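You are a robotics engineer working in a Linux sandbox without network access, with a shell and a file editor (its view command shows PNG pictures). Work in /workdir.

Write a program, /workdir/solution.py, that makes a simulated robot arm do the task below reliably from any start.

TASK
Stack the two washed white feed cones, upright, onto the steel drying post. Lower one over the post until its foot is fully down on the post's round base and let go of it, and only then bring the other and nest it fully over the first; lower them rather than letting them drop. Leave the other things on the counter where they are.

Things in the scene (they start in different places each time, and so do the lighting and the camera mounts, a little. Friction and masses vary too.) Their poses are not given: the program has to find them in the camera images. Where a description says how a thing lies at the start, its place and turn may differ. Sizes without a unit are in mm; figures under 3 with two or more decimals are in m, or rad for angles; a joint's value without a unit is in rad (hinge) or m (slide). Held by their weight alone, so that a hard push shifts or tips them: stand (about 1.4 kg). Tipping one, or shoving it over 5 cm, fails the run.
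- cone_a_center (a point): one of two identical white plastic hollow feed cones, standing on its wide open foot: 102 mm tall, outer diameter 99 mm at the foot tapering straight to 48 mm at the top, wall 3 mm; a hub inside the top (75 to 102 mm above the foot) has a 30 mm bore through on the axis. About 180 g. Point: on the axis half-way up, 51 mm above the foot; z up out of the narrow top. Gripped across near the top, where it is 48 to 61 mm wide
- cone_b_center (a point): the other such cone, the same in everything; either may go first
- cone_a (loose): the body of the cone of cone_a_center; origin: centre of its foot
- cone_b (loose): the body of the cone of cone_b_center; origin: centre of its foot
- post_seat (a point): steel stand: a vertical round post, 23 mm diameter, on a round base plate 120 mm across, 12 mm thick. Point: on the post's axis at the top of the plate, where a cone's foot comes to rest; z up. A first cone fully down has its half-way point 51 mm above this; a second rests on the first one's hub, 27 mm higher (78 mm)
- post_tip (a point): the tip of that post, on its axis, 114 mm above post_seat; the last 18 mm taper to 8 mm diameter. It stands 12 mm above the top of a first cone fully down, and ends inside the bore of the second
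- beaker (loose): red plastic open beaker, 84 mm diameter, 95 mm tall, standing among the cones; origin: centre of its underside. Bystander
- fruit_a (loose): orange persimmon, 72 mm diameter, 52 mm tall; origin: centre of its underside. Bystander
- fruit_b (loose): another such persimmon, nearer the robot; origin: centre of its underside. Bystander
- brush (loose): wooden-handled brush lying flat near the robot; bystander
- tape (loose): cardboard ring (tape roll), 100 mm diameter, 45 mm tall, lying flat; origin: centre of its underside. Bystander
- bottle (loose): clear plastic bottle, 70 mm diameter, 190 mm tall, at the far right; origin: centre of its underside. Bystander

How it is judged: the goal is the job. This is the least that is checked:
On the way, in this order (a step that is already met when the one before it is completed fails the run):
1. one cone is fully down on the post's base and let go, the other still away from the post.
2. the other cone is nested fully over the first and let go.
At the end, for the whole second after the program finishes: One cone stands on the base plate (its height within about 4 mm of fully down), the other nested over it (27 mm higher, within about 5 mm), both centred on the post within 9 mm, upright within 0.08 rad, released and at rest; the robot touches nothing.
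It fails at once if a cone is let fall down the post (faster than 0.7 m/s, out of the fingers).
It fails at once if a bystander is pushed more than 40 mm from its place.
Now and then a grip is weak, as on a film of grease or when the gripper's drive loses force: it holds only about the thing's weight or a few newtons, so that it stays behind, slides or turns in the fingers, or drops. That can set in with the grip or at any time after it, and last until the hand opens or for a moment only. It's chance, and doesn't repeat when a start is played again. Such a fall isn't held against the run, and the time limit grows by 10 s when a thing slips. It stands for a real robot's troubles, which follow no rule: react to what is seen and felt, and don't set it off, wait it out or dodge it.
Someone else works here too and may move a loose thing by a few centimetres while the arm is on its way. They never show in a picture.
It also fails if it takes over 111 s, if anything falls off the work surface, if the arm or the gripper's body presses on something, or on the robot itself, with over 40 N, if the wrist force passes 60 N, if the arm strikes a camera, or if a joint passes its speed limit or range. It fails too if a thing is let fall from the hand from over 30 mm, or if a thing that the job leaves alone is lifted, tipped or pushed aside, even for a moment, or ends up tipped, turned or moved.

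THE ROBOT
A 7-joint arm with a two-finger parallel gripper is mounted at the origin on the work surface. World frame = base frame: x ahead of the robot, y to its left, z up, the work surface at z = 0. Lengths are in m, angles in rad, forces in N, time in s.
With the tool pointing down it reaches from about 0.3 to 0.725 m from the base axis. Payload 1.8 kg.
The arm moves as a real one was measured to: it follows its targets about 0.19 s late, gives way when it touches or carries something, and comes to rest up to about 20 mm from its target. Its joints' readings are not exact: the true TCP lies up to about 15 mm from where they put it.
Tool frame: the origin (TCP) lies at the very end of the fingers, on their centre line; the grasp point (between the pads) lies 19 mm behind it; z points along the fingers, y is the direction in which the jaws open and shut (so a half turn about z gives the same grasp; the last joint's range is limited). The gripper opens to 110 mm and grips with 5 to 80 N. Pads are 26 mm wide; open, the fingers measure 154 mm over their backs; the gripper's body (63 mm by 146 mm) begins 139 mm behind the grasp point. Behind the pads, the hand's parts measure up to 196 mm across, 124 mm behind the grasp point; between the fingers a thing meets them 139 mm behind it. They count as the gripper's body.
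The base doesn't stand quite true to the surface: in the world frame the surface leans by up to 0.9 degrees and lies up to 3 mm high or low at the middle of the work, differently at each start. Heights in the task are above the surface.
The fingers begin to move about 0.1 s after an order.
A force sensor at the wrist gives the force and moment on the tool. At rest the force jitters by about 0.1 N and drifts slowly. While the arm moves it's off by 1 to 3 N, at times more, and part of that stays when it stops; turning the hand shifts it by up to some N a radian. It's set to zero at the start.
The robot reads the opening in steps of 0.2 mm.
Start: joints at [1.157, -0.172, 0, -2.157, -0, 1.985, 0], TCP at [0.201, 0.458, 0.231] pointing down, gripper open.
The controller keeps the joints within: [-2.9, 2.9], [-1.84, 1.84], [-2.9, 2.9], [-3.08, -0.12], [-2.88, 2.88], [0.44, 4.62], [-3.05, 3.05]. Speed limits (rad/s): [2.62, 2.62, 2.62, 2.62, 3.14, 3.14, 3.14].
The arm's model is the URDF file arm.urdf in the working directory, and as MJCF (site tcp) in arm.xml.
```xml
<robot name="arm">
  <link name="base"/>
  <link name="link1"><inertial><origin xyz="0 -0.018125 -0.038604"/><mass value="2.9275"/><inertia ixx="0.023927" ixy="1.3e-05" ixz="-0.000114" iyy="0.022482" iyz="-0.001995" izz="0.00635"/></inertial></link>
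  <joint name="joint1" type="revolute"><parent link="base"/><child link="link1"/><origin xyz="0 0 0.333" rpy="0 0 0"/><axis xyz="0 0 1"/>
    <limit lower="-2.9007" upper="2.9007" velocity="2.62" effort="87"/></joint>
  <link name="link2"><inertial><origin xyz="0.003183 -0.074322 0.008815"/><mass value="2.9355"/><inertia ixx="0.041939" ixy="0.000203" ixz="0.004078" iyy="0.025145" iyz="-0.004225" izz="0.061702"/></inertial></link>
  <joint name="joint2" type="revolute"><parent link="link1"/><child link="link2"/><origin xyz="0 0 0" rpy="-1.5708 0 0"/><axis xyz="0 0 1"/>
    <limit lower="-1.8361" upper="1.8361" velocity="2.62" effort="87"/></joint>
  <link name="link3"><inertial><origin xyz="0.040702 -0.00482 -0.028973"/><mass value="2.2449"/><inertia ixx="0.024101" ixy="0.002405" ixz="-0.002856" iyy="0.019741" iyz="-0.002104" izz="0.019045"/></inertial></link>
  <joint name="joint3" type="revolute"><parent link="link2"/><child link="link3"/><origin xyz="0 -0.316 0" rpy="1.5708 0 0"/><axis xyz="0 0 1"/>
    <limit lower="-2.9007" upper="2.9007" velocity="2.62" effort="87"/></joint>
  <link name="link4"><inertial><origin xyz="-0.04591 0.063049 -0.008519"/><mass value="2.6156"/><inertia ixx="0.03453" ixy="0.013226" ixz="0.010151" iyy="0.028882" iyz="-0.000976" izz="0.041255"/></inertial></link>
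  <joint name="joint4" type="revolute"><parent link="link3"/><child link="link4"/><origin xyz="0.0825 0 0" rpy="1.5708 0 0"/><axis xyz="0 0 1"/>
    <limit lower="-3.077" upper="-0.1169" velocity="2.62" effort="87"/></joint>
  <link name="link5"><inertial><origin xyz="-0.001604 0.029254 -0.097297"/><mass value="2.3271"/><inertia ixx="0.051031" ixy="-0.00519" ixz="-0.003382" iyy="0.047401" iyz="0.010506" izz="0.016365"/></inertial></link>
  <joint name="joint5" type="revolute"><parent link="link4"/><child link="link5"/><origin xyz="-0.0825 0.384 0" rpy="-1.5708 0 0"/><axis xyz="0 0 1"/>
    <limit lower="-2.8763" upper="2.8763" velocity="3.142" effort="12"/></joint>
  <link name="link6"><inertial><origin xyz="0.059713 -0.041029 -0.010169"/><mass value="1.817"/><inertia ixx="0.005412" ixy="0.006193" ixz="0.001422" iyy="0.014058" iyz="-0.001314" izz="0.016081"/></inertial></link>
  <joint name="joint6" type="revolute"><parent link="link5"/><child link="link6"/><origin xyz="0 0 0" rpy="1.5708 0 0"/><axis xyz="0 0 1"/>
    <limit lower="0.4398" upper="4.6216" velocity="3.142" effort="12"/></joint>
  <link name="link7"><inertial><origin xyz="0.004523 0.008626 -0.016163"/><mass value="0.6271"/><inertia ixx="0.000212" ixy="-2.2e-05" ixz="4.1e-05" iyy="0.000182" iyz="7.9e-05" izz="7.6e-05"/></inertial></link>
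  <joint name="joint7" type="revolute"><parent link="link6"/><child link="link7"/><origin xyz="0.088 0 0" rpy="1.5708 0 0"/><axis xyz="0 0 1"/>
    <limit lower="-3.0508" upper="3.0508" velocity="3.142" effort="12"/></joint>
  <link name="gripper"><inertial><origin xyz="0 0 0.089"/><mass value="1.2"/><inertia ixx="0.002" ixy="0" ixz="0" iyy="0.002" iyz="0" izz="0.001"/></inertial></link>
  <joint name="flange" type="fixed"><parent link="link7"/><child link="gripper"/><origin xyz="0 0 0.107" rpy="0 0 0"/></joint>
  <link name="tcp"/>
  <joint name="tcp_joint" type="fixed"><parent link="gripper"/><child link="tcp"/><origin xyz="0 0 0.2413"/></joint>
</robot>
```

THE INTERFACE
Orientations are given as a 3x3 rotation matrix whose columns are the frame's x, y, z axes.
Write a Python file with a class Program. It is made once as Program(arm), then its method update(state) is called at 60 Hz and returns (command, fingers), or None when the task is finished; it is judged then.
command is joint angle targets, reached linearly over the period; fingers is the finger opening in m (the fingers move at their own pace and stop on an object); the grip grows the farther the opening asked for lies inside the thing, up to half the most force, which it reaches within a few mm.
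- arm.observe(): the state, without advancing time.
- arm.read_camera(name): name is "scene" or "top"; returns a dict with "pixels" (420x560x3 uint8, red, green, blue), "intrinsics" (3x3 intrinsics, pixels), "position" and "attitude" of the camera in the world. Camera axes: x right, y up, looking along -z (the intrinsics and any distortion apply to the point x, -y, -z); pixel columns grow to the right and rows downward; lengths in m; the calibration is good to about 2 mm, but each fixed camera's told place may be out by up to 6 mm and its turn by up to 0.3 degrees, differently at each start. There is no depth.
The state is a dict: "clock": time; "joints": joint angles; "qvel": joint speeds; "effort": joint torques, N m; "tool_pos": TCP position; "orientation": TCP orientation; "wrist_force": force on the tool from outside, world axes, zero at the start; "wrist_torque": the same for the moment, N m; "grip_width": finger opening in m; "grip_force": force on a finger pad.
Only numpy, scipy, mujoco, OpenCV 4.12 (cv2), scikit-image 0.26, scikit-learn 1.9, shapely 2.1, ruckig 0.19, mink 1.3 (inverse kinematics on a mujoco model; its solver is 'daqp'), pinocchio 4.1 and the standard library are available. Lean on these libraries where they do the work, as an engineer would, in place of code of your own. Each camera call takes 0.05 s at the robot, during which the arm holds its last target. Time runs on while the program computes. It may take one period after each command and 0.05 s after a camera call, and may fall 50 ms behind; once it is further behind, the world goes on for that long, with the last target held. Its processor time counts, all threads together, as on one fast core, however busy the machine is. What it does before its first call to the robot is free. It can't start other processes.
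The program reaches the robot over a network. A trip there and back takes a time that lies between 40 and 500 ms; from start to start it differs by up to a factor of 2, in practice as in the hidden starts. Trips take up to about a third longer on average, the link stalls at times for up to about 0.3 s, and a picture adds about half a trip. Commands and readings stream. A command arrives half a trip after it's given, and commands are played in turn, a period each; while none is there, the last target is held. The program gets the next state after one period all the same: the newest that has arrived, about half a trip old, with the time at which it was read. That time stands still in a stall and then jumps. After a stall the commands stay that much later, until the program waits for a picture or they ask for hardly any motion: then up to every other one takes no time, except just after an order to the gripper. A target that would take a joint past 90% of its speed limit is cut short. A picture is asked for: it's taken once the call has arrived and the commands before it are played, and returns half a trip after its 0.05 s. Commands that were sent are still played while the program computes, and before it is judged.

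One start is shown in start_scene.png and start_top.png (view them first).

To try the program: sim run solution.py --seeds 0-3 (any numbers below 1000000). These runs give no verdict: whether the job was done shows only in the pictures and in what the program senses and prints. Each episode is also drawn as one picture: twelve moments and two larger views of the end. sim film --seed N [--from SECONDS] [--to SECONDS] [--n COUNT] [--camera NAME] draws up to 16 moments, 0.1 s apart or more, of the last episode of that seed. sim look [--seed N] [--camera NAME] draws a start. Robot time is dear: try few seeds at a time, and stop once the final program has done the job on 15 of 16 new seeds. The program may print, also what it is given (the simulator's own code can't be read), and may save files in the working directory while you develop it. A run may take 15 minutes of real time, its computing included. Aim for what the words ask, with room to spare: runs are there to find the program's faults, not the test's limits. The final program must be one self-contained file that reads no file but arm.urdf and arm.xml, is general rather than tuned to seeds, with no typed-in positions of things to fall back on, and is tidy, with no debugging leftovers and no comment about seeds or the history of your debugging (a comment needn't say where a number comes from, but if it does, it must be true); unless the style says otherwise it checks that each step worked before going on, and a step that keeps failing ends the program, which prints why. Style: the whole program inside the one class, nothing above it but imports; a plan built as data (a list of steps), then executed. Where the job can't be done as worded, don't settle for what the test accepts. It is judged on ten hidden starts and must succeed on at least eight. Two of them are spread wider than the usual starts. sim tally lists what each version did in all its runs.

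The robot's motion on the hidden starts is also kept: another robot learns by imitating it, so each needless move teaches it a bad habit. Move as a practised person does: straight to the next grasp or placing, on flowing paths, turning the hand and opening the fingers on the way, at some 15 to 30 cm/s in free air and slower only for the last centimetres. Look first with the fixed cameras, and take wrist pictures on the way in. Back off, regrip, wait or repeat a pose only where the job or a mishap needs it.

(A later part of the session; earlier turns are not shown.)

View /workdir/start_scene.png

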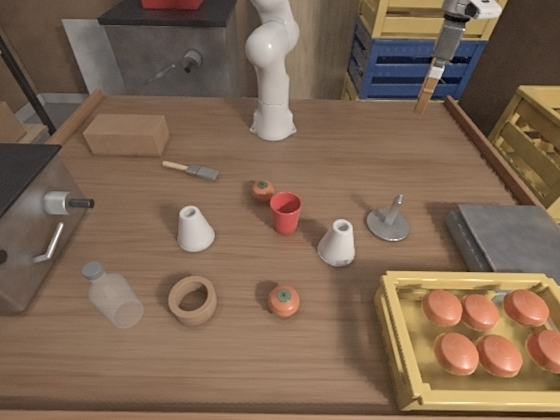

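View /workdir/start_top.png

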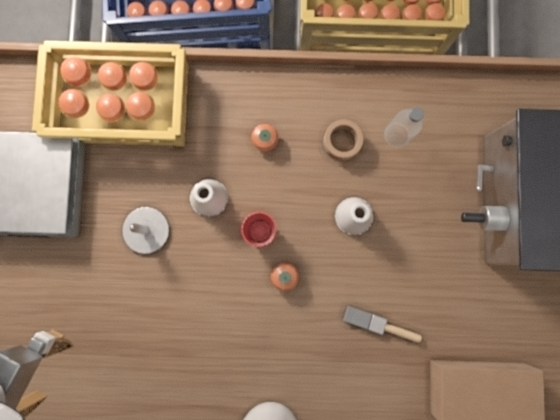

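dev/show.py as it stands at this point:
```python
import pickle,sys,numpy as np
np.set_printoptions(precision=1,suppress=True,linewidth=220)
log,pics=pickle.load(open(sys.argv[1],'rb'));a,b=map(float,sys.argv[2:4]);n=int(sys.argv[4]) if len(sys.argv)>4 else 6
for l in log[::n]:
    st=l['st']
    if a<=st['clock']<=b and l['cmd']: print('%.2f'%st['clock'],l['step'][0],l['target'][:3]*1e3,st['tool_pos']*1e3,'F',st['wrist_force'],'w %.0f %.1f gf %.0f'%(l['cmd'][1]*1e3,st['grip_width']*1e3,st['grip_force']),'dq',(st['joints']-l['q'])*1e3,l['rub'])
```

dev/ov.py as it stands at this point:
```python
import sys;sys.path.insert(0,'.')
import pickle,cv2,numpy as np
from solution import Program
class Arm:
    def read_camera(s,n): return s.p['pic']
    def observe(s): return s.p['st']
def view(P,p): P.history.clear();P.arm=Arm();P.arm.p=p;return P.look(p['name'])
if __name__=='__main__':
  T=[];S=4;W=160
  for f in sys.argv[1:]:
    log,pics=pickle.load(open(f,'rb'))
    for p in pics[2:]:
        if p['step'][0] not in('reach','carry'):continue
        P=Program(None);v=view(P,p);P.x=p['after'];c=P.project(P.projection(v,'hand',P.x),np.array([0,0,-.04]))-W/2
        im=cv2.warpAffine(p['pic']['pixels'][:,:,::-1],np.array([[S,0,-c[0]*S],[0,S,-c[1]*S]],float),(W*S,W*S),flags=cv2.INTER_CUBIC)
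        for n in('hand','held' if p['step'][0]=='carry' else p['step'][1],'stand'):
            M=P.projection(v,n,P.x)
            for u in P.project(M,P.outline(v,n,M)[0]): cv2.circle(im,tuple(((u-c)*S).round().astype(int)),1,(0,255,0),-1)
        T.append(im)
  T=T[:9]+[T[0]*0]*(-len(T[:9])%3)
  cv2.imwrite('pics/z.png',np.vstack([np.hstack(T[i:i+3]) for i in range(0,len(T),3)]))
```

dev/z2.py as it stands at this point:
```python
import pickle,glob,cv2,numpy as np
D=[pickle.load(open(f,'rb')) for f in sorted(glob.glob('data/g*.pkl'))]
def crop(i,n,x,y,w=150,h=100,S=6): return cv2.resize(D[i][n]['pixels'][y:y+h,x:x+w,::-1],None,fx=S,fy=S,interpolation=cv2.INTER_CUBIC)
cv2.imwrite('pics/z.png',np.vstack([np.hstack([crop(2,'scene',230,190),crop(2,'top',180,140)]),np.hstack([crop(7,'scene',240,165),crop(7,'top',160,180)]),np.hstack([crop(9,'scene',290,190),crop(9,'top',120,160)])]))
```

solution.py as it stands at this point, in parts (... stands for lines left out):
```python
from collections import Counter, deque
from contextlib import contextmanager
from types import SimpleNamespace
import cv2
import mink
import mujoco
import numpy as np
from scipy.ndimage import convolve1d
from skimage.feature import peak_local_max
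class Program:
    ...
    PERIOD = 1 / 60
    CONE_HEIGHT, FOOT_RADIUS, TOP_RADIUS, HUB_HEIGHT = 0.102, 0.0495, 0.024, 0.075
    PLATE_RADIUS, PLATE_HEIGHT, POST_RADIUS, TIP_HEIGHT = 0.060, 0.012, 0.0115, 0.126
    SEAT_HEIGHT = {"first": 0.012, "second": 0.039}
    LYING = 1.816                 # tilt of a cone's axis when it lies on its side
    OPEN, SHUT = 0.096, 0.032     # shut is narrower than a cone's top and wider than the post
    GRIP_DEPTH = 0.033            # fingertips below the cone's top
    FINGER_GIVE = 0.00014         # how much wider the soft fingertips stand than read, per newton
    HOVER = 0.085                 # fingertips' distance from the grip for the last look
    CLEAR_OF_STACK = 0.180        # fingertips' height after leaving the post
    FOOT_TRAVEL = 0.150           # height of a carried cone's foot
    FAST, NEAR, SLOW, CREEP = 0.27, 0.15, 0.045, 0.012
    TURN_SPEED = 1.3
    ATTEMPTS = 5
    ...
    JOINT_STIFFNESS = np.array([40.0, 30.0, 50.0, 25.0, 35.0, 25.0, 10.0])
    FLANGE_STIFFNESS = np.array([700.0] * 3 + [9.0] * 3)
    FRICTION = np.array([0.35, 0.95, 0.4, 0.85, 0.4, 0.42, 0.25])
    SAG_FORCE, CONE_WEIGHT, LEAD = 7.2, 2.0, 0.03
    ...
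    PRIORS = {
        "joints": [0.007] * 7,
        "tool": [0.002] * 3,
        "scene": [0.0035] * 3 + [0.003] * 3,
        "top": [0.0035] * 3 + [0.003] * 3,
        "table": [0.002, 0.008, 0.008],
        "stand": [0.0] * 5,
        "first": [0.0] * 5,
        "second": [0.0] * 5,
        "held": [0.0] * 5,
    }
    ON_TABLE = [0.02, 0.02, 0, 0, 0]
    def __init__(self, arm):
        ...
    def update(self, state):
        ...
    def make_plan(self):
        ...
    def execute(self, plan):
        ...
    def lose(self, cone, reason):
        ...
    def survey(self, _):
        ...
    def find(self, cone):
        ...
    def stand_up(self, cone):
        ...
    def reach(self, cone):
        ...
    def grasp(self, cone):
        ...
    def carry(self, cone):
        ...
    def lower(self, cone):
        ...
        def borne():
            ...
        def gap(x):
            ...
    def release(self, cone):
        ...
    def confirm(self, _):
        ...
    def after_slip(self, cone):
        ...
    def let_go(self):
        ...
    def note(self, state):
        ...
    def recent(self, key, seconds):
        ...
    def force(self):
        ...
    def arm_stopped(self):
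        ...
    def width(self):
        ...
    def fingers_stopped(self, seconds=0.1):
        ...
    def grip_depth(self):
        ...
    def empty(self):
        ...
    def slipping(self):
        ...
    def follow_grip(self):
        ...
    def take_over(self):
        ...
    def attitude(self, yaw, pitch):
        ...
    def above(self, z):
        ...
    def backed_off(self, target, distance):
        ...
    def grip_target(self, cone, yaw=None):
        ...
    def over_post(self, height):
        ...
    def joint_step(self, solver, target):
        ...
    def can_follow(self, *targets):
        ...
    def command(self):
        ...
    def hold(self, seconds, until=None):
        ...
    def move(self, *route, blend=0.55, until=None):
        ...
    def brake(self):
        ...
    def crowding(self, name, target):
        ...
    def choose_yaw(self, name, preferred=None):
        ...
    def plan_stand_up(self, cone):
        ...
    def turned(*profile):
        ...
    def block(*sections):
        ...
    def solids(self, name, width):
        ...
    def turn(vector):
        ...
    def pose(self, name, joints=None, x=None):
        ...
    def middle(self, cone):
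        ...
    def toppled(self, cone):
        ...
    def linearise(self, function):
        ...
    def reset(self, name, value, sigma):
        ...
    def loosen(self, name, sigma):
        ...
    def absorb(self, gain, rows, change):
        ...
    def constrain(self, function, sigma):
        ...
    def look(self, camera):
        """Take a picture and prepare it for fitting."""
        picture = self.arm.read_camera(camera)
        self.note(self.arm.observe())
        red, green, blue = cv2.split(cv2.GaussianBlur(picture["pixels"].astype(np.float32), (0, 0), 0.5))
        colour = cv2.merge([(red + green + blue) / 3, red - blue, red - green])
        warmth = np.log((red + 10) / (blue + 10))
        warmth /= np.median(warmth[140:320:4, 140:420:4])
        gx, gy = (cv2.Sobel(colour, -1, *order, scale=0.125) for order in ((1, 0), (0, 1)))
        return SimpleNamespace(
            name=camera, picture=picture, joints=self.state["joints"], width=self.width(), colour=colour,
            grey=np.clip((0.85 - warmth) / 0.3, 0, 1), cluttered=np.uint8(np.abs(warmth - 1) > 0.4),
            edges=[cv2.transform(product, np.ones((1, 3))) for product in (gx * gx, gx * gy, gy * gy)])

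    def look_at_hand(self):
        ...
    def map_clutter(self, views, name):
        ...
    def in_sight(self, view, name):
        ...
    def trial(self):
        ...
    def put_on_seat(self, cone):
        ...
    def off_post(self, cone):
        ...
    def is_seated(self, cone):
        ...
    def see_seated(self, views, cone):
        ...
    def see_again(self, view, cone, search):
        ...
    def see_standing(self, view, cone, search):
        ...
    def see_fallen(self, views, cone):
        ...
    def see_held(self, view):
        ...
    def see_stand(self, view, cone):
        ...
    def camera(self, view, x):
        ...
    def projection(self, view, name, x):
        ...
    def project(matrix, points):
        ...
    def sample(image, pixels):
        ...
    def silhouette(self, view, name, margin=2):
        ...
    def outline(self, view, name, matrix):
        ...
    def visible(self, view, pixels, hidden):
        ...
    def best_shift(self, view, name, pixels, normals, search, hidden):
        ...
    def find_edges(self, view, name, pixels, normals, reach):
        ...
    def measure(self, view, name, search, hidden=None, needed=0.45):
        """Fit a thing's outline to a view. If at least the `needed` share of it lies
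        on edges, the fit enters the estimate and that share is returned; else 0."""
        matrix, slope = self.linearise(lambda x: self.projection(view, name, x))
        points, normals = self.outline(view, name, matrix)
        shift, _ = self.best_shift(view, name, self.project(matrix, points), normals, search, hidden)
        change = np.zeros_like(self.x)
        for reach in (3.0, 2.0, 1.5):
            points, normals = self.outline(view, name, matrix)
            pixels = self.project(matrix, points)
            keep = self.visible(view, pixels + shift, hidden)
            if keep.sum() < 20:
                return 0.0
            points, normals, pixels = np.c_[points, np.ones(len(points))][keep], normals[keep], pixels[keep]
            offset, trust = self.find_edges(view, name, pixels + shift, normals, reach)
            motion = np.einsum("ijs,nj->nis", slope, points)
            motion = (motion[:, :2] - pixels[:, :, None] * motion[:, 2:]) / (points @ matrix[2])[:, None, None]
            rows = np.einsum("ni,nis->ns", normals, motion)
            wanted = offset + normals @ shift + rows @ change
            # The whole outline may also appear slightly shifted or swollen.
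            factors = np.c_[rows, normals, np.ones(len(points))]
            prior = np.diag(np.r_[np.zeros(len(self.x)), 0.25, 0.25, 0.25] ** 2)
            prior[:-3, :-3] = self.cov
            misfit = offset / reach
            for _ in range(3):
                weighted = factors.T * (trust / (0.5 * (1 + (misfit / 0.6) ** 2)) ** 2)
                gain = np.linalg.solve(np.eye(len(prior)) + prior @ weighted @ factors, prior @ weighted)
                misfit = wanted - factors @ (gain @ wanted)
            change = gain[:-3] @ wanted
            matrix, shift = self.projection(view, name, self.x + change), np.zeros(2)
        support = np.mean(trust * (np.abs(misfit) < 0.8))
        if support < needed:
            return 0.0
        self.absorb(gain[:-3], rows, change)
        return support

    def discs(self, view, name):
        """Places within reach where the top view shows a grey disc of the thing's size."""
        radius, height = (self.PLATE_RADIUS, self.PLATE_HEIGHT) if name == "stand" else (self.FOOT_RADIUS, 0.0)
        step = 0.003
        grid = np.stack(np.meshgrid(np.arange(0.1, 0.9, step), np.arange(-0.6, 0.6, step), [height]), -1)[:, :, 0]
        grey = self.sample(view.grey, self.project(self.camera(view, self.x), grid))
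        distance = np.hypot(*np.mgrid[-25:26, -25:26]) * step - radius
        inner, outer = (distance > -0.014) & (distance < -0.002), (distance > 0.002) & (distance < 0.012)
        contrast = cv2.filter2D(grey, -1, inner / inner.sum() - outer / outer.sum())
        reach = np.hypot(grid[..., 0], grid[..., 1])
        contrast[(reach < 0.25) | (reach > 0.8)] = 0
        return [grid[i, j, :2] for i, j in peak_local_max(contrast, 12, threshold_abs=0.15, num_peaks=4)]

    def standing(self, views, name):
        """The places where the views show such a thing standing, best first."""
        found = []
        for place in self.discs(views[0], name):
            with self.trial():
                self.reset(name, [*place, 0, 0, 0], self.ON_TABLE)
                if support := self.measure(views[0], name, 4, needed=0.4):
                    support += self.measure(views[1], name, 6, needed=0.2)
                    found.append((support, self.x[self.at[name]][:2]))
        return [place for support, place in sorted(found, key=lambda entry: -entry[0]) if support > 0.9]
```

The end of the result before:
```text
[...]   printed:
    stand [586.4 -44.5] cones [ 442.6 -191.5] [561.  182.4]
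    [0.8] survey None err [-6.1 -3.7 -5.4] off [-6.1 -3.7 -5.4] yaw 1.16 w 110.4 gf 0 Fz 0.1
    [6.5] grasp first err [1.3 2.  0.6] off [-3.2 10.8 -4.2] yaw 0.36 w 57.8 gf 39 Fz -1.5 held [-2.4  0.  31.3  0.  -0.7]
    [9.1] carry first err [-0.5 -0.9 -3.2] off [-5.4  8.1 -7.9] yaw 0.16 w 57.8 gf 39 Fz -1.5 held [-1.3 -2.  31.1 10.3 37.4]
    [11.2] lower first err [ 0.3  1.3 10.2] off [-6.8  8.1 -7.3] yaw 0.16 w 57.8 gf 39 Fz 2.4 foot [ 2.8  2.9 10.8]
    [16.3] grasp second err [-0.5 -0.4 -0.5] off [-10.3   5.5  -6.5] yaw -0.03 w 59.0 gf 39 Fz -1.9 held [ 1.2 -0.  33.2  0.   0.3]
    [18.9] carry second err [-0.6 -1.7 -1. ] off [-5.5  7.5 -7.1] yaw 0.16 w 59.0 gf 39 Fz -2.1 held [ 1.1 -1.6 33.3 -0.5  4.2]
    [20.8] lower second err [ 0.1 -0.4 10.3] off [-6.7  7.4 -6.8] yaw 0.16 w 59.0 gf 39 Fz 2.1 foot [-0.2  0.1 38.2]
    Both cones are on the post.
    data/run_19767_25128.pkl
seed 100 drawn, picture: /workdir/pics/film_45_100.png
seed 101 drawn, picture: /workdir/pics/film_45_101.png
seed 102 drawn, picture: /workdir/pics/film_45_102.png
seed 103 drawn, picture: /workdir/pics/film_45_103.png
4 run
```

```bash
cd /workdir; for f in 19655_23356 19317_17864; do python dev/show.py data/run_$f.pkl 6.5 7.4 3 | sed 's/dq.*//'; echo; done;  python dev/show.py data/run_19229_17866.pkl 29.4 30.3 3 | sed 's/dq.*//'
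```

```text
6.51 grasp [618.2  -8.3  68.3] [625.8 -16.2  77.3] F [-0.8 -0.6  0.6] w 32 95.9 gf 0 
6.55 grasp [618.2  -8.3  68.3] [626.1 -16.2  77.4] F [-0.7 -0.6 -0.1] w 32 89.2 gf 0 
6.58 grasp [618.2  -8.3  68.3] [626.1 -16.2  77.4] F [-0.8 -0.7  0.1] w 32 81.7 gf 0 
6.66 grasp [618.2  -8.3  68.3] [626.3 -16.2  77.4] F [-0.8 -1.3 -1.5] w 32 57.4 gf 39 
6.69 grasp [618.2  -8.3  68.3] [626.2 -16.2  77.4] F [-0.8 -0.7 -1.7] w 32 57.4 gf 39 
6.74 carry [618.2  -8.3  68.3] [626.2 -16.1  77.3] F [-0.7 -0.5 -1.5] w 32 57.4 gf 39 
6.81 carry [618.2  -8.3  68.4] [626.2 -16.1  77.3] F [-0.6 -0.7 -1.4] w 32 57.4 gf 39 
6.86 carry [618.2  -8.3  68.9] [626.7 -16.1  78.2] F [-1.2 -0.5  8.3] w 32 55.2 gf 22 
6.92 carry [618.2  -8.3  69.1] [628.2 -16.1  81.1] F [-0.5 -0.6  0.5] w 96 53.0 gf 39 
6.97 carry [618.2  -8.3  69.1] [628.4 -16.1  81.5] F [-0.2 -0.5 -1.2] w 96 52.8 gf 39 
7.01 carry [618.2  -8.3  69.1] [627.9 -16.1  80.9] F [-0.5 -0.6 -1.2] w 96 52.8 gf 39 
7.03 carry [618.2  -8.3  69.1] [627.6 -16.1  80.5] F [-0.9 -0.4  1.6] w 96 52.8 gf 39 
7.08 carry [618.2  -8.3  69.1] [627.6 -16.1  80.5] F [-0.8 -0.5  1.2] w 96 52.8 gf 39 
7.16 carry [618.2  -8.3  69.1] [627.5 -16.1  80.5] F [-0.9 -0.6  1.5] w 96 52.8 gf 39 
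7.19 carry [618.2  -8.3  69.1] [627.6 -16.1  80.5] F [-0.7 -0.6  1.5] w 96 52.8 gf 39 
7.24 carry [618.2  -8.3  69.1] [627.6 -16.1  80.5] F [-0.8 -0.7  1.5] w 96 52.8 gf 39 
7.32 carry [618.2  -8.3  69.1] [627.6 -16.1  80.5] F [-1.  -0.6  1.4] w 96 52.8 gf 39 
7.32 carry [618.2  -8.3  69.1] [627.6 -16.1  80.5] F [-1.  -0.6  1.4] w 96 52.8 gf 39 
7.37 carry [618.2  -8.3  69.1] [627.6 -16.1  80.5] F [-0.9 -0.5  1.5] w 96 52.8 gf 39 

6.53 grasp [618.   -7.9  68.4] [625.6 -15.6  77. ] F [-0.6 -0.7  0. ] w 32 87.0 gf 0 
6.55 grasp [618.   -7.9  68.4] [625.6 -15.6  77. ] F [-0.7 -0.6  0.2] w 32 81.7 gf 0 
6.60 grasp [618.   -7.9  68.4] [625.8 -15.6  77.1] F [-1.  -1.  -0.3] w 32 63.6 gf 0 
6.68 grasp [618.   -7.9  68.4] [625.7 -15.6  77. ] F [-1.1 -0.1 -1.6] w 32 57.6 gf 39 
6.72 carry [618.   -7.9  68.4] [625.7 -15.6  77. ] F [-0.5 -0.4 -1.5] w 32 57.6 gf 39 
6.78 carry [618.   -7.9  68.4] [625.7 -15.6  77. ] F [-0.7 -0.7 -1.4] w 32 57.6 gf 39 
6.83 carry [618.   -7.9  68.7] [626.3 -15.6  77.9] F [-0.9 -0.7  7.2] w 32 55.7 gf 18 
6.88 carry [618.   -7.9  69.1] [627.5 -15.6  80.2] F [-0.6 -0.7  5.9] w 32 55.9 gf 12 
6.94 carry [618.   -7.9  69.4] [628.3 -15.6  82.2] F [-0.9 -0.3  0.1] w 32 52.3 gf 39 
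6.98 carry [618.   -7.9  69.6] [628.3 -15.6  82.2] F [-0.5 -0.7 -0.5] w 32 52.1 gf 39 
7.03 carry [618.   -7.9  69.7] [628.  -15.6  81.8] F [-0.6 -0.5  1.7] w 32 52.1 gf 39 
7.05 carry [618.   -7.9  69.7] [628.  -15.6  81.8] F [-0.8 -0.7  1.7] w 96 52.1 gf 39 
7.10 carry [618.   -7.9  69.7] [628.  -15.6  81.8] F [-0.7 -0.6  1.8] w 96 52.1 gf 39 
7.17 carry [618.   -7.9  69.7] [628.  -15.6  81.8] F [-0.6 -0.5  1.8] w 96 52.1 gf 39 
7.22 carry [618.   -7.9  69.7] [628.  -15.6  81.8] F [-0.6 -0.6  1.9] w 96 52.1 gf 39 
7.29 carry [618.   -7.9  69.7] [628.  -15.6  81.8] F [-0.7 -0.6  1.9] w 96 52.1 gf 39 
7.32 carry [618.   -7.9  69.7] [628.  -15.6  81.8] F [-0.8 -0.6  1.8] w 96 52.1 gf 39 
7.34 carry [618.   -7.9  69.7] [628.  -15.6  81.8] F [-0.8 -0.6  1.8] w 96 52.1 gf 39 

29.41 grasp [566.9  37.2  65.5] [573.7  32.4  73.4] F [0.2 1.7 0.4] w 32 94.5 gf 0 
29.44 grasp [566.9  37.2  65.5] [573.8  32.5  73.4] F [0.1 2.  0. ] w 32 87.0 gf 0 
29.52 grasp [566.9  37.2  65.5] [574.   32.3  73.5] F [-0.1  3.  -3.3] w 32 60.7 gf 38 
29.56 grasp [566.9  37.2  65.5] [573.9  32.2  73.4] F [-0.2  1.5 -2.1] w 32 60.7 gf 39 
29.60 grasp [566.9  37.2  65.5] [573.7  32.2  73.2] F [-0.   1.7 -1.5] w 32 60.7 gf 39 
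29.67 carry [566.9  37.2  65.5] [573.7  32.2  73.2] F [ 0.1  1.7 -1.3] w 32 60.7 gf 39 
29.72 carry [566.9  37.2  65.5] [573.9  32.2  73.4] F [-3.2  1.2 11.5] w 32 57.8 gf 35 
29.74 carry [566.9  37.2  65.7] [574.4  32.3  74.3] F [-3.   0.8  9.1] w 32 58.1 gf 25 
29.82 carry [566.9  37.2  65.8] [575.8  32.4  77.2] F [ 0.2  1.8 -0.6] w 32 55.9 gf 39 
29.88 carry [566.9  37.2  65.8] [575.5  32.5  76.9] F [ 0.4  1.5 -1. ] w 32 55.9 gf 39 
29.89 carry [566.9  37.2  65.9] [575.2  32.5  76.6] F [-0.9  1.6  1.3] w 32 55.9 gf 39 
29.94 carry [566.9  37.2  65.9] [575.1  32.5  76.4] F [-0.2  1.7  1.7] w 96 55.9 gf 39 
30.01 carry [566.9  37.2  65.9] [575.2  32.5  76.4] F [-0.2  1.8  1.9] w 96 55.9 gf 39 
30.07 carry [566.9  37.2  65.9] [575.2  32.5  76.4] F [-0.2  1.8  1.9] w 96 55.9 gf 39 
30.12 carry [566.9  37.2  65.9] [575.2  32.5  76.4] F [-0.2  1.8  1.7] w 96 55.9 gf 39 
30.17 carry [566.9  37.2  65.9] [575.2  32.5  76.4] F [-0.2  1.8  1.8] w 96 55.9 gf 39 
30.22 carry [566.9  37.2  65.9] [575.2  32.5  76.4] F [-0.1  1.8  1.8] w 96 55.9 gf 39 
30.27 carry [566.9  37.2  65.9] [575.2  32.5  76.4] F [-0.1  1.8  1.8] w 96 55.9 gf 39 
30.30 carry [566.9  37.2  65.9] [575.2  32.5  76.4] F [-0.2  1.8  1.7] w 96 55.9 gf 39
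```

```bash
cd /workdir; python - <<'E'
s=open('solution.py').read()
def rep(a,b):
    global s
    assert s.count(a)==1,a
    s=s.replace(a,b)
rep("num_peaks=4","num_peaks=5")
rep("if support > 0.9]","if support > 0.8]")
rep('''            edges=[cv2''','''            beaker=cv2.erode(np.uint8(red + 10 > 1.8 * (green + 10)), np.ones((3, 3), np.uint8)),
            edges=[cv2''')
rep('''        matrix, slope = self.linearise(lambda x: self.projection(view, name, x))
''','''        if name not in ("hand", "held"):
            hidden = view.beaker if hidden is None else hidden | view.beaker
        matrix, slope = self.linearise(lambda x: self.projection(view, name, x))
''')
open('solution.py','w').write(s)
E
cat > dev/t4.py <<'E'
import sys;sys.path[:0]=['.','dev']
import pickle,glob,numpy as np
from solution import Program
from ov import view
np.set_printoptions(precision=2,suppress=True,linewidth=200)
S=[]
for f in sorted(glob.glob('data/g*.pkl')):
    d=pickle.load(open(f,'rb'));S.append([dict(name=n,pic=d[n],st=d['st']) for n in('top','scene')])
for f in sorted(glob.glob('data/run*'))[-4:]: S.append(pickle.load(open(f,'rb'))[1][:2])
for pics in S:
    P=Program(None);V=[view(P,p) for p in pics];o=[]
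    for n in('stand','first'):
        r=[]
        for pl in P.discs(V[0],n):
            with P.trial():
                P.reset(n,[*pl,0,0,0],P.ON_TABLE);r.append('%.2f+%.2f'%(P.measure(V[0],n,4,needed=.1),P.measure(V[1],n,6,needed=.1)))
        o+=[len(P.standing(V,n)),r]
    print(*o)
P.note(pics[0]['st']);P.take_over()
for r in(.28,.3,.7,.725,.74,.75): print(r,[P.can_follow(np.array([r*np.cos(a),r*np.sin(a),.225,0,0,.1]),np.array([r*np.cos(a),r*np.sin(a),.06,0,0,.1])) for a in(-.7,0,.7)])
E
OMP_NUM_THREADS=1 python dev/t4.py; awk 'length>120{print FILENAME": "FNR}' solution.py; sed -n 1,480p solution.py
```

```text
1 ['0.99+0.90', '0.30+0.31', '0.23+0.28', '0.12+0.21', '0.13+0.20'] 2 ['0.94+0.99', '0.84+0.84', '0.32+0.27', '0.19+0.15', '0.15+0.22']
1 ['1.00+0.85', '0.35+0.36', '0.24+0.34', '0.16+0.18', '0.18+0.11'] 2 ['0.82+0.95', '0.93+0.95', '0.40+0.30', '0.22+0.10', '0.16+0.20']
1 ['0.99+0.89', '0.21+0.24', '0.24+0.35', '0.17+0.13', '0.18+0.15'] 2 ['0.93+0.95', '0.89+0.97', '0.31+0.30', '0.14+0.19', '0.17+0.00']
1 ['1.00+0.86', '0.29+0.28', '0.25+0.32', '0.18+0.14', '0.18+0.12'] 2 ['0.87+0.90', '0.84+0.95', '0.31+0.32', '0.16+0.13', '0.19+0.12']
1 ['0.99+0.95', '0.23+0.35', '0.23+0.38', '0.21+0.17', '0.14+0.19'] 2 ['0.86+0.91', '0.82+0.89', '0.22+0.14', '0.34+0.32', '0.20+0.16']
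1 ['1.00+0.75', '0.27+0.38', '0.22+0.32', '0.18+0.22', '0.12+0.11'] 2 ['0.96+0.98', '0.80+0.92', '0.37+0.36', '0.22+0.15', '0.18+0.16']
1 ['1.00+0.69', '0.27+0.32', '0.24+0.35', '0.12+0.16', '0.15+0.14'] 2 ['0.87+0.84', '0.89+0.94', '0.38+0.28', '0.20+0.13', '0.00+0.12']
1 ['1.00+0.88', '0.23+0.30', '0.21+0.28', '0.18+0.11', '0.15+0.15'] 2 ['0.93+0.84', '0.87+0.92', '0.29+0.31', '0.17+0.22', '0.16+0.00']
1 ['1.00+0.89', '0.20+0.29', '0.21+0.31', '0.21+0.12', '0.12+0.00'] 2 ['0.89+0.91', '0.89+0.97', '0.26+0.33', '0.26+0.14', '0.16+0.13']
1 ['1.00+0.94', '0.20+0.34', '0.25+0.31', '0.12+0.17'] 2 ['0.90+0.95', '0.84+0.94', '0.34+0.32', '0.19+0.15', '0.19+0.18']
1 ['0.99+0.80', '0.25+0.30', '0.27+0.32', '0.13+0.12', '0.21+0.14'] 2 ['0.91+0.93', '0.89+0.94', '0.29+0.38', '0.33+0.37', '0.21+0.00']
1 ['0.99+0.91', '0.21+0.27', '0.20+0.34', '0.22+0.15', '0.24+0.11'] 2 ['0.91+0.94', '0.86+0.86', '0.29+0.14', '0.39+0.35', '0.21+0.18']
1 ['1.00+0.93', '0.24+0.34', '0.25+0.29', '0.19+0.15', '0.16+0.11'] 2 ['0.91+0.96', '0.91+0.94', '0.30+0.40', '0.23+0.17', '0.16+0.13']
1 ['1.00+0.93', '0.25+0.30', '0.24+0.32', '0.19+0.16', '0.16+0.19'] 2 ['0.92+0.95', '0.81+0.80', '0.33+0.39', '0.15+0.11', '0.18+0.18']
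1 ['1.00+0.84', '0.27+0.30', '0.26+0.33', '0.17+0.13', '0.00+0.16'] 2 ['0.95+0.92', '0.95+1.00', '0.31+0.43', '0.17+0.12', '0.15+0.00']
1 ['0.99+0.93', '0.27+0.36', '0.24+0.35', '0.20+0.20'] 2 ['0.79+0.98', '0.79+0.92', '0.27+0.37', '0.18+0.18', '0.14+0.17']
1 ['1.00+0.92', '0.16+0.22', '0.21+0.34', '0.16+0.28', '0.19+0.12'] 2 ['0.91+0.94', '0.86+0.87', '0.26+0.23', '0.33+0.36', '0.23+0.13']
1 ['1.00+0.78', '0.22+0.30', '0.22+0.34', '0.23+0.11', '0.21+0.15'] 2 ['0.87+0.90', '0.97+0.96', '0.31+0.36', '0.16+0.00', '0.22+0.11']
1 ['1.00+0.83', '0.23+0.35', '0.26+0.40', '0.17+0.13', '0.17+0.17'] 2 ['0.91+0.91', '0.85+0.94', '0.33+0.37', '0.29+0.20', '0.18+0.18']
1 ['1.00+0.81', '0.24+0.28', '0.23+0.34', '0.16+0.14', '0.10+0.10'] 2 ['0.88+0.84', '0.88+1.00', '0.32+0.33', '0.17+0.00', '0.20+0.28']
0.28 [False, False, False]
0.3 [False, False, False]
0.7 [True, True, True]
0.725 [True, True, True]
0.74 [True, True, True]
0.75 [True, True, True]
solution.py: 519
solution.py: 720
from collections import Counter, deque
from contextlib import contextmanager
from types import SimpleNamespace

import cv2
import mink
import mujoco
import numpy as np
from scipy.ndimage import convolve1d
from skimage.feature import peak_local_max


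class Program:
    """Stacks two feed cones on the drying post.

    One Kalman filter holds the errors of the joints, the cameras and the
    surface together with the poses of the things. It is fed by fitting the
    things' outlines, and the hand's, to the pictures, and by the grip's width.

    A hand target is (x, y, z, yaw, pitch, opening); pitch is about the jaws' axis.
    """

    PERIOD = 1 / 60

    CONE_HEIGHT, FOOT_RADIUS, TOP_RADIUS, HUB_HEIGHT = 0.102, 0.0495, 0.024, 0.075
    PLATE_RADIUS, PLATE_HEIGHT, POST_RADIUS, TIP_HEIGHT = 0.060, 0.012, 0.0115, 0.126
    SEAT_HEIGHT = {"first": 0.012, "second": 0.039}
    LYING = 1.816                 # tilt of a cone's axis when it lies on its side

    OPEN, SHUT = 0.096, 0.032     # shut is narrower than a cone's top and wider than the post
    GRIP_DEPTH = 0.033            # fingertips below the cone's top
    FINGER_GIVE = 0.00014         # how much wider the soft fingertips stand than read, per newton
    HOVER = 0.085                 # fingertips' distance from the grip for the last look
    CLEAR_OF_STACK = 0.180        # fingertips' height after leaving the post
    FOOT_TRAVEL = 0.150           # height of a carried cone's foot
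    FAST, NEAR, SLOW, CREEP = 0.27, 0.15, 0.045, 0.012
    TURN_SPEED = 1.3
    ATTEMPTS = 5

    # The arm as a spring with dry friction, for feeding its give forward.
    JOINT_STIFFNESS = np.array([40.0, 30.0, 50.0, 25.0, 35.0, 25.0, 10.0])
    FLANGE_STIFFNESS = np.array([700.0] * 3 + [9.0] * 3)
    FRICTION = np.array([0.35, 0.95, 0.4, 0.85, 0.4, 0.42, 0.25])
    SAG_FORCE, CONE_WEIGHT, LEAD = 7.2, 2.0, 0.03

    # Standard deviations at the start. A thing's pose is (x, y, height, tilt x, tilt y);
    # a held cone's is (x, y, grip depth, roll, swing) in the hand.
    PRIORS = {
        "joints": [0.007] * 7,
        "tool": [0.002] * 3,
        "scene": [0.0035] * 3 + [0.003] * 3,
        "top": [0.0035] * 3 + [0.003] * 3,
        "table": [0.002, 0.008, 0.008],
        "stand": [0.0] * 5,
        "first": [0.0] * 5,
        "second": [0.0] * 5,
        "held": [0.0] * 5,
    }
    ON_TABLE = [0.02, 0.02, 0, 0, 0]

    def __init__(self, arm):
        cv2.setNumThreads(1)
        self.arm = arm
        self.model = mujoco.MjModel.from_xml_path("arm.xml")
        self.data = mujoco.MjData(self.model)
        self.solver = mink.Configuration(self.model)
        self.reach_task = mink.FrameTask("tcp", "site", 1.0, 0.5, lm_damping=0.1)
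        self.elbow_task = mink.PostureTask(self.model, [0, 0, 0.02, 0, 0, 0, 0])
        self.elbow_task.set_target(np.zeros(7))
        self.limits = [mink.ConfigurationLimit(self.model, min_distance_from_limits=0.06)]

        # Points that fill the open fingers and the hand's body, with a margin.
        x, y, z = np.mgrid[-0.04:0.041:0.01, -0.12:0.121:0.008, -0.01:-0.36:-0.01].reshape(3, -1)
        fingers = (np.abs(x) < 0.035) & (np.abs(y) > 0.05) & (np.abs(y) < 0.076 - 0.4 * z) & (z > -0.15)
        self.hand_room = np.c_[x, y, z][fingers | (z <= -0.15) & (np.abs(y) < 0.09)]

        ends = np.cumsum([len(sigma) for sigma in self.PRIORS.values()])
        self.at = {name: slice(end - len(sigma), end) for (name, sigma), end in zip(self.PRIORS.items(), ends)}
        self.x = np.zeros(ends[-1])
        self.cov = np.diag(np.concatenate(list(self.PRIORS.values())) ** 2)

        self.history = deque(maxlen=60)
        self.applied = self.x.copy()
        self.rubbing = np.zeros(7)
        self.pace = np.zeros(6)
        self.load = 0.0
        self.holding = False
        self.placed, self.missing = set(), set()
        self.clutter, self.spot = {}, {}
        self.script = self.execute(self.make_plan())

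    def update(self, state):
        self.note(state)
        return next(self.script, None)

    # ------------------------------------------------------------------ the plan

    def make_plan(self):
        """Steps as (action, cone)."""
        actions = ("find", "stand_up", "reach", "grasp", "carry", "lower", "release")
        return ([("survey", None)] + [(action, cone) for cone in self.SEAT_HEIGHT for action in actions]
                + [("confirm", None)])

    def execute(self, plan):
        """Run the steps. Each checks its own result; one that fails returns
        what went wrong and the step from which to go on."""
        self.take_over()
        failures = Counter()
        index = 0
        while index < len(plan):
            action, cone = step = plan[index]
            index += 1
            if cone in self.placed:
                continue
            trouble = yield from getattr(self, action)(cone)
            if trouble:
                reason, retry = trouble
                failures[step] += 1
                if failures[step] >= self.ATTEMPTS:
                    print(f"Stopping, '{action}' keeps failing: {reason}.")
                    return
                print(f"'{action}' failed: {reason}.")
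                index = plan.index(retry)
        print("Both cones are on the post.")

    def lose(self, cone, reason):
        """The trouble of a cone whose place is no longer known."""
        self.missing.add(cone)
        self.placed.discard(cone)
        self.holding = False
        return reason, ("find", cone)

    # ------------------------------------------------------------------ the steps

    def survey(self, _):
        """Find the stand and the cones with both cameras. The cone nearer the post goes first."""
        views = [self.look("top"), self.look("scene")]
        stands, cones = self.standing(views, "stand"), self.standing(views, "first")
        if not stands or len(cones) < 2:
            yield from self.hold(0.1)
            return f"saw {len(stands)} stands and {len(cones)} cones", ("survey", None)
        cones = sorted(cones[:2], key=lambda place: np.linalg.norm(place - stands[0]))
        for name, place in zip(("stand", "first", "second"), [stands[0], *cones]):
            self.reset(name, [*place, 0, 0, 0], self.ON_TABLE)
            for view in views:
                self.measure(view, name, 6)
            self.map_clutter(views, name)
            self.spot[name] = self.pose(name)[1]
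        self.measure(views[1], "hand", 8)

    def find(self, cone):
        """Find a missing cone: from where the hand is if that is enough, else with the arm out of the way."""
        if cone not in self.missing:
            return None
        self.target[5] = self.OPEN
        if self.target[2] < self.CLEAR_OF_STACK:
            yield from self.move((self.above(self.CLEAR_OF_STACK), self.NEAR))
        view = yield from self.look_at_hand()
        if not (self.see_seated([view], cone) or self.see_standing(view, cone, 45)):
            yield from self.move((self.home, self.FAST))
            views = [(yield from self.look_at_hand()), self.look("top")][::-1]
            self.see_stand(views[1], cone)
            if not (self.see_seated(views, cone) or self.see_fallen(views, cone)):
                return f"the {cone} cone can't be seen", ("find", cone)
            self.map_clutter(views, cone)
        self.missing.discard(cone)
        if self.is_seated(cone):
            self.placed.add(cone)

    def stand_up(self, cone):
        """Take a cone that has toppled with the hand leaning one way, and set
        it on its foot, where it first stood, with the hand leaning the other."""
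        if not self.toppled(cone):
            return None
        way = self.plan_stand_up(cone)
        if way is None:
            return self.lose(cone, f"the toppled {cone} cone is out of reach")
        self.toppled_grip, down = way
        trouble = (yield from self.reach(cone)) or (yield from self.grasp(cone))
        if not trouble:
            high = np.r_[down[:2], self.CLEAR_OF_STACK + 0.05, down[3:]]
            route = (self.above(high[2]), self.NEAR), (high, self.FAST), (down + [0, 0, 0.025, 0, 0, 0], self.NEAR)
            if (yield from self.move(*route, until=self.empty)):
                trouble = "the cone slipped", None
        if trouble:
            return self.lose(cone, trouble[0])
        yield from self.hold(0.5)
        rest = self.force()
        yield from self.move((down - [0, 0, 0.012, 0, 0, 0], self.SLOW), until=lambda: self.force() > rest + 4)
        yield from self.let_go()
        clear = self.backed_off(self.target, self.HOVER)
        yield from self.move((clear, self.NEAR), (np.r_[clear[:2], self.CLEAR_OF_STACK, clear[3:]], self.NEAR))
        self.reset(cone, [*self.spot[cone][:2], 0, 0, 0], self.ON_TABLE)

    def reach(self, cone):
        """Go above the cone and see exactly where it and the hand are."""
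        grip = self.grip_target(cone)
        hover = self.backed_off(grip, self.HOVER)
        if np.linalg.norm((grip - self.target)[:3]) < 0.025:
            route = [(self.backed_off(self.target, self.GRIP_DEPTH + 0.02), self.NEAR)]
        else:
            route = [(hover, self.FAST)]
            if hover[2] < self.TIP_HEIGHT + 0.01:
                route.insert(0, (np.r_[hover[:2], self.CLEAR_OF_STACK, hover[3:]], self.FAST))
            if self.target[2] < self.CLEAR_OF_STACK - 0.03 and np.linalg.norm((hover - self.target)[:2]) > 0.025:
                route.insert(0, (self.above(self.CLEAR_OF_STACK - 0.01), self.NEAR))
        yield from self.move(*route)
        view = yield from self.look_at_hand()
        if (cone == "second" and self.off_post(cone) > 0.1 and self.in_sight(view, "first")
                and not self.see_seated([view], "first")):
            return self.lose("first", "the first cone is not on its seat")
        if not self.see_again(view, cone, 30):
            return self.lose(cone, f"the {cone} cone is not where it was")

    def grasp(self, cone):
        """Come down around the cone's top and close."""
        grip = self.grip_target(cone, self.target[3])
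        route = [(self.backed_off(grip, 0.008), self.NEAR), (grip, self.SLOW)]
        ahead = (grip - self.target)[:3] @ self.attitude(*grip[3:5])[:, 2]
        entry = self.backed_off(grip, max(ahead - 0.015, 0.008))
        if np.linalg.norm(entry[:2] - self.target[:2]) > 0.005 or abs(entry[3] - self.target[3]) > 0.1:
            route.insert(0, (entry, self.NEAR))
        rest = self.force()
        if (yield from self.move(*route, blend=0.35, until=lambda: self.force() > rest + 7)):
            return "the fingers came down on something", ("reach", cone)
        self.target[5] = self.SHUT
        yield from self.hold(2.5, until=lambda: self.fingers_stopped() and self.width() < grip[5] - 0.004)
        depth = self.grip_depth()
        if abs(depth - self.GRIP_DEPTH) > 0.015:
            reason = f"the fingers closed to {self.width() * 1000:.0f} mm"
            yield from self.let_go()
            return reason, ("reach", cone)
        self.holding, self.gripped_at, self.grip_height = True, depth, grip[2]
        if self.toppled(cone):
            return None
        self.reset("held", [0, 0, depth, 0, 0], [0.01, 0.001, 0.0015, 0.01, 0.02])
        joints = self.state["joints"]
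        axes = self.pose("hand", joints)[0].T[[0, 2]]
        self.constrain(lambda x: axes @ (self.pose("held", joints, x)[1] - self.pose(cone, None, x)[1]),
                       [0.002, 0.001])

    def carry(self, cone):
        """Lift the cone over everything, bring it above the post and see how it hangs."""
        self.post_yaw = self.choose_yaw("stand")
        hover = self.over_post(self.FOOT_TRAVEL)
        route = [(hover, self.FAST)]
        if self.target[2] < hover[2] - 0.05:
            way = hover[:2] - self.target[:2]
            crest = self.above(hover[2] + 0.005)
            crest[:2] += way * min(0.4, 0.05 / np.linalg.norm(way))
            route[:0] = [(self.above(hover[2] - 0.05), 0.8 * self.FAST), (crest, self.FAST)]
        elif self.target[2] < hover[2] - 0.005:
            route.insert(0, (self.above(hover[2]), self.NEAR))
        if (yield from self.move(*route, until=self.slipping)):
            return (yield from self.after_slip(cone))
        view = yield from self.look_at_hand()
        if self.slipping():
            return (yield from self.after_slip(cone))
        self.follow_grip()
        if not self.see_held(view):
            return "the cone can't be made out in the hand", ("carry", cone)
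        self.see_stand(view, cone)

    def lower(self, cone):
        """Lower the cone down the post until its seat pushes back."""
        seat = self.SEAT_HEIGHT[cone]
        rest = self.force()
        route = [(self.over_post(height), speed) for height, speed in (
            (self.TIP_HEIGHT + 0.005, self.NEAR), (seat + 0.04, self.NEAR), (seat + 0.01, 2 * self.SLOW),
            (seat - 0.005, self.SLOW), (seat - 0.03, self.CREEP))]

        def borne():
            return self.force() > rest + (3 if self.arm_stopped() else 9)

        if not (yield from self.move(*route, blend=0.35, until=lambda: borne() or self.empty())):
            return "the cone found no seat", ("carry", cone)
        yield from self.hold(1.0, until=lambda: self.arm_stopped() or self.empty())
        if self.empty():
            return (yield from self.after_slip(cone))
        self.follow_grip()
        joints = self.state["joints"]

        def gap(x):
            return self.pose("held", joints, x)[1][2:] - self.pose("stand", None, x)[1][2] - seat

        if gap(self.x)[0] > 0.008:
            self.loosen("tool", [0.004] * 3)
            self.loosen("held", [0.004, 0, 0, 0, 0])
            return f"the cone stuck {gap(self.x)[0] * 1000:.0f} mm above its seat", ("carry", cone)
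        self.constrain(gap, [0.0015])

    def release(self, cone):
        """Open the fingers."""
        if not (yield from self.let_go()):
            return "the fingers did not open", ("release", cone)
        self.put_on_seat(cone)
        self.placed.add(cone)

    def confirm(self, _):
        """Rise clear of the stack and look at it."""
        if self.target[2] < self.CLEAR_OF_STACK:
            yield from self.move((self.above(self.CLEAR_OF_STACK), self.NEAR))
        view = yield from self.look_at_hand()
        if not self.see_seated([view], "second"):
            return self.lose("second", "the second cone is not on its seat")

    def after_slip(self, cone):
        """Grip again a cone that stayed on the counter, look for one that
        fell, and go on with one that only slid a little in the fingers."""
        below = self.pose("hand", self.state["joints"])[1][:2]
        at_pickup = np.linalg.norm(below - self.middle(cone)[:2]) < 0.025
        unlifted = at_pickup and self.target[2] < self.grip_height + 0.012
        if not unlifted:
            yield from self.hold(1.5, until=lambda: self.empty() or self.fingers_stopped(0.25))
        if unlifted or at_pickup and self.empty():
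            yield from self.let_go()
            return f"the {cone} cone stayed behind", ("reach", cone)
        if self.empty():
            self.reset(cone, [*below, 0, 0, 0], self.ON_TABLE)
            return self.lose(cone, f"the {cone} cone slipped out of the fingers")
        self.follow_grip()
        return f"the {cone} cone slid in the fingers", ("carry", cone)

    def let_go(self):
        """Open the fingers; returns True once they are felt to open."""
        self.holding = False
        self.target[5] = self.OPEN
        shut = self.width()
        return (yield from self.hold(2.0, until=lambda: self.width() > min(shut + 0.003, self.OPEN - 0.01)))

    # ------------------------------------------------------------------ feeling

    def note(self, state):
        if not self.history or state["clock"] > self.history[-1]["clock"]:
            self.history.append(state)
            self.state = state

    def recent(self, key, seconds):
        now = self.history[-1]["clock"]
        return np.array([state[key] for state in self.history if state["clock"] >= now - seconds])

    def force(self):
        """Upward force on the hand."""
        return self.recent("wrist_force", 0.1)[:, 2].mean()

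    def arm_stopped(self):
        heights = self.recent("tool_pos", 0.12)[:, 2]
        return len(heights) > 2 and np.ptp(heights) < 0.0006

    def width(self):
        return self.state["grip_width"]

    def fingers_stopped(self, seconds=0.1):
        widths = self.recent("grip_width", seconds)
        return len(widths) > 2 and np.ptp(widths) < 0.0005

    def grip_depth(self):
        """How far below the cone's top the fingertips are, from the taper's width there."""
        taper = (self.FOOT_RADIUS - self.TOP_RADIUS) / self.CONE_HEIGHT
        span = self.width() + self.FINGER_GIVE * self.recent("grip_force", 0.04).mean()
        return (span / 2 - self.TOP_RADIUS) / taper

    def empty(self):
        return self.grip_depth() < -0.006

    def slipping(self):
        return self.empty() or self.grip_depth() < self.gripped_at - 0.007

    def follow_grip(self):
        """Move the held cone's estimate by as much as it has slid in the fingers."""
        slid = max(self.grip_depth(), 0.0) - self.gripped_at
        self.gripped_at += slid
        self.x[self.at["held"]] += [0, 0, slid, 0, 0]
        self.loosen("held", [0.2 * slid, 0, 0.1 * slid, 0, 0])

    # ------------------------------------------------------------------ moving

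    def take_over(self):
        """Start the targets from where the arm stands."""
        rot = self.state["orientation"]
        self.target = np.r_[self.state["tool_pos"], np.arctan2(rot[1, 0], rot[0, 0]), 0, self.state["grip_width"]]
        self.home = self.target.copy()
        self.solver.update(self.state["joints"])

    def attitude(self, yaw, pitch):
        return self.turn([0, 0, yaw]) @ self.turn([0, pitch, 0]) * [1, -1, -1]

    def above(self, z):
        return np.r_[self.target[:2], z, self.target[3:]]

    def backed_off(self, target, distance):
        return target - np.r_[self.attitude(*target[3:5])[:, 2] * distance, 0, 0, 0]

    def grip_target(self, cone, yaw=None):
        """The target for gripping a cone near its top; `yaw` is preferred if given."""
        rot, foot = self.pose(cone)
        axis = rot[:, 2]
        point = foot + axis * (self.CONE_HEIGHT - self.GRIP_DEPTH)
        if self.toppled(cone):
            return np.r_[point, 0, 0, 0] + self.toppled_grip
        if axis[2] > np.cos(0.1):
            yaw, pitch = self.choose_yaw(cone, yaw), 0.0
        else:
            yaw = np.arctan(axis[1] / axis[0]) if yaw is None else yaw
            pitch = np.arctan2(axis[:2] @ [np.cos(yaw), np.sin(yaw)], axis[2])
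        return np.r_[point, yaw, pitch, self.OPEN]

    def over_post(self, height):
        """The target that puts the held cone's hub on the post's axis, its foot at a height above the surface."""
        hand, tcp = self.pose("hand", self.state["joints"])
        cone, foot = self.pose("held", self.state["joints"])
        hub = hand.T @ (foot + cone[:, 2] * self.HUB_HEIGHT - tcp)
        stand, base = self.pose("stand")
        place = base + stand[:, 2] * (height + self.HUB_HEIGHT) - self.attitude(self.post_yaw, 0) @ hub
        return np.r_[place, self.post_yaw, 0, self.SHUT]

    def joint_step(self, solver, target):
        self.reach_task.set_target(mink.SE3.from_rotation_and_translation(
            mink.SO3.from_matrix(self.attitude(*target[3:5])), target[:3]))
        return mink.solve_ik(solver, [self.reach_task, self.elbow_task], 1.0, "daqp", 1e-5, limits=self.limits)

    def can_follow(self, *targets):
        """Whether the arm can pass through the targets in turn, keeping its wrist off its base."""
        solver = mink.Configuration(self.model, self.solver.q)
        for start, end in zip((self.target, *targets), targets):
            for target in [*np.linspace(start, end, 20), end, end]:
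                solver.update(solver.q + self.joint_step(solver, target))
            wrist = solver.data.body("link6").xpos
            if np.linalg.norm(self.reach_task.compute_error(solver)) > 0.003 or np.hypot(*wrist[:2]) < 0.25:
                return False
        return True

    def command(self):
        """Joint targets for the current hand target, allowing for the arm's errors, sag, friction and lag."""
        self.applied += 0.12 * (self.x - self.applied)
        self.load += 0.08 * (self.SAG_FORCE + self.holding * self.CONE_WEIGHT - self.load)
        before = self.solver.q
        step = self.joint_step(self.solver, self.target - np.r_[self.applied[self.at["tool"]], 0, 0, 0])
        step /= max(1.0, np.abs(step).max() / (1.8 * self.PERIOD))
        self.solver.update(before + step)
        self.rubbing = np.clip(self.rubbing + np.clip(step / 0.001, -0.2, 0.2), -1, 1)
        flange = np.zeros((6, 7))
        mujoco.mj_jacBody(self.model, self.solver.data, flange[:3], flange[3:], self.model.nbody - 1)
        stiffness = np.diag(self.JOINT_STIFFNESS) + flange.T * self.FLANGE_STIFFNESS @ flange
        give = np.linalg.solve(stiffness, self.FRICTION * self.rubbing + flange[2] * self.load)
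        joints = self.solver.q - self.applied[self.at["joints"]] + give + step * self.LEAD / self.PERIOD
        return joints, self.target[5]

    def hold(self, seconds, until=None):
        """Keep the target for a time; returns True if `until` came true first."""
        for _ in range(round(seconds / self.PERIOD)):
            if until and until():
                return True
            yield self.command()
        return False

    def move(self, *route, blend=0.55, until=None):
        """Pass through (target, speed) pairs in one smooth motion; returns True if `until` cut it short."""
        points = np.array([self.target] + [point for point, _ in route])
        legs = np.diff(points, axis=0)
        times = np.maximum(np.linalg.norm(legs[:, :3], axis=1) / [speed for _, speed in route],
                           np.abs(legs[:, 3:5]).max(axis=1) / self.TURN_SPEED)
        times = np.r_[0, np.cumsum(times + 1e-6)]
        clock = np.arange(-blend / 2, times[-1] + blend / 2 + self.PERIOD, self.PERIOD)
        path = np.column_stack([np.interp(clock, times, column) for column in points.T])
        window = np.hanning(2 * round(blend / self.PERIOD / 2) + 1)
        for point in convolve1d(path, window / window.sum(), axis=0, mode="nearest"):
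            if until and until():
                yield from self.brake()
                return True
            self.pace, self.target = point - self.target, point
            yield self.command()
        return False

    def brake(self):
        ticks = int(np.linalg.norm(self.pace[:3]) / (1.2 * self.PERIOD ** 2))
        for share in np.linspace(1, 0, ticks + 1):
            self.target = self.target + share * self.pace
            yield self.command()
```

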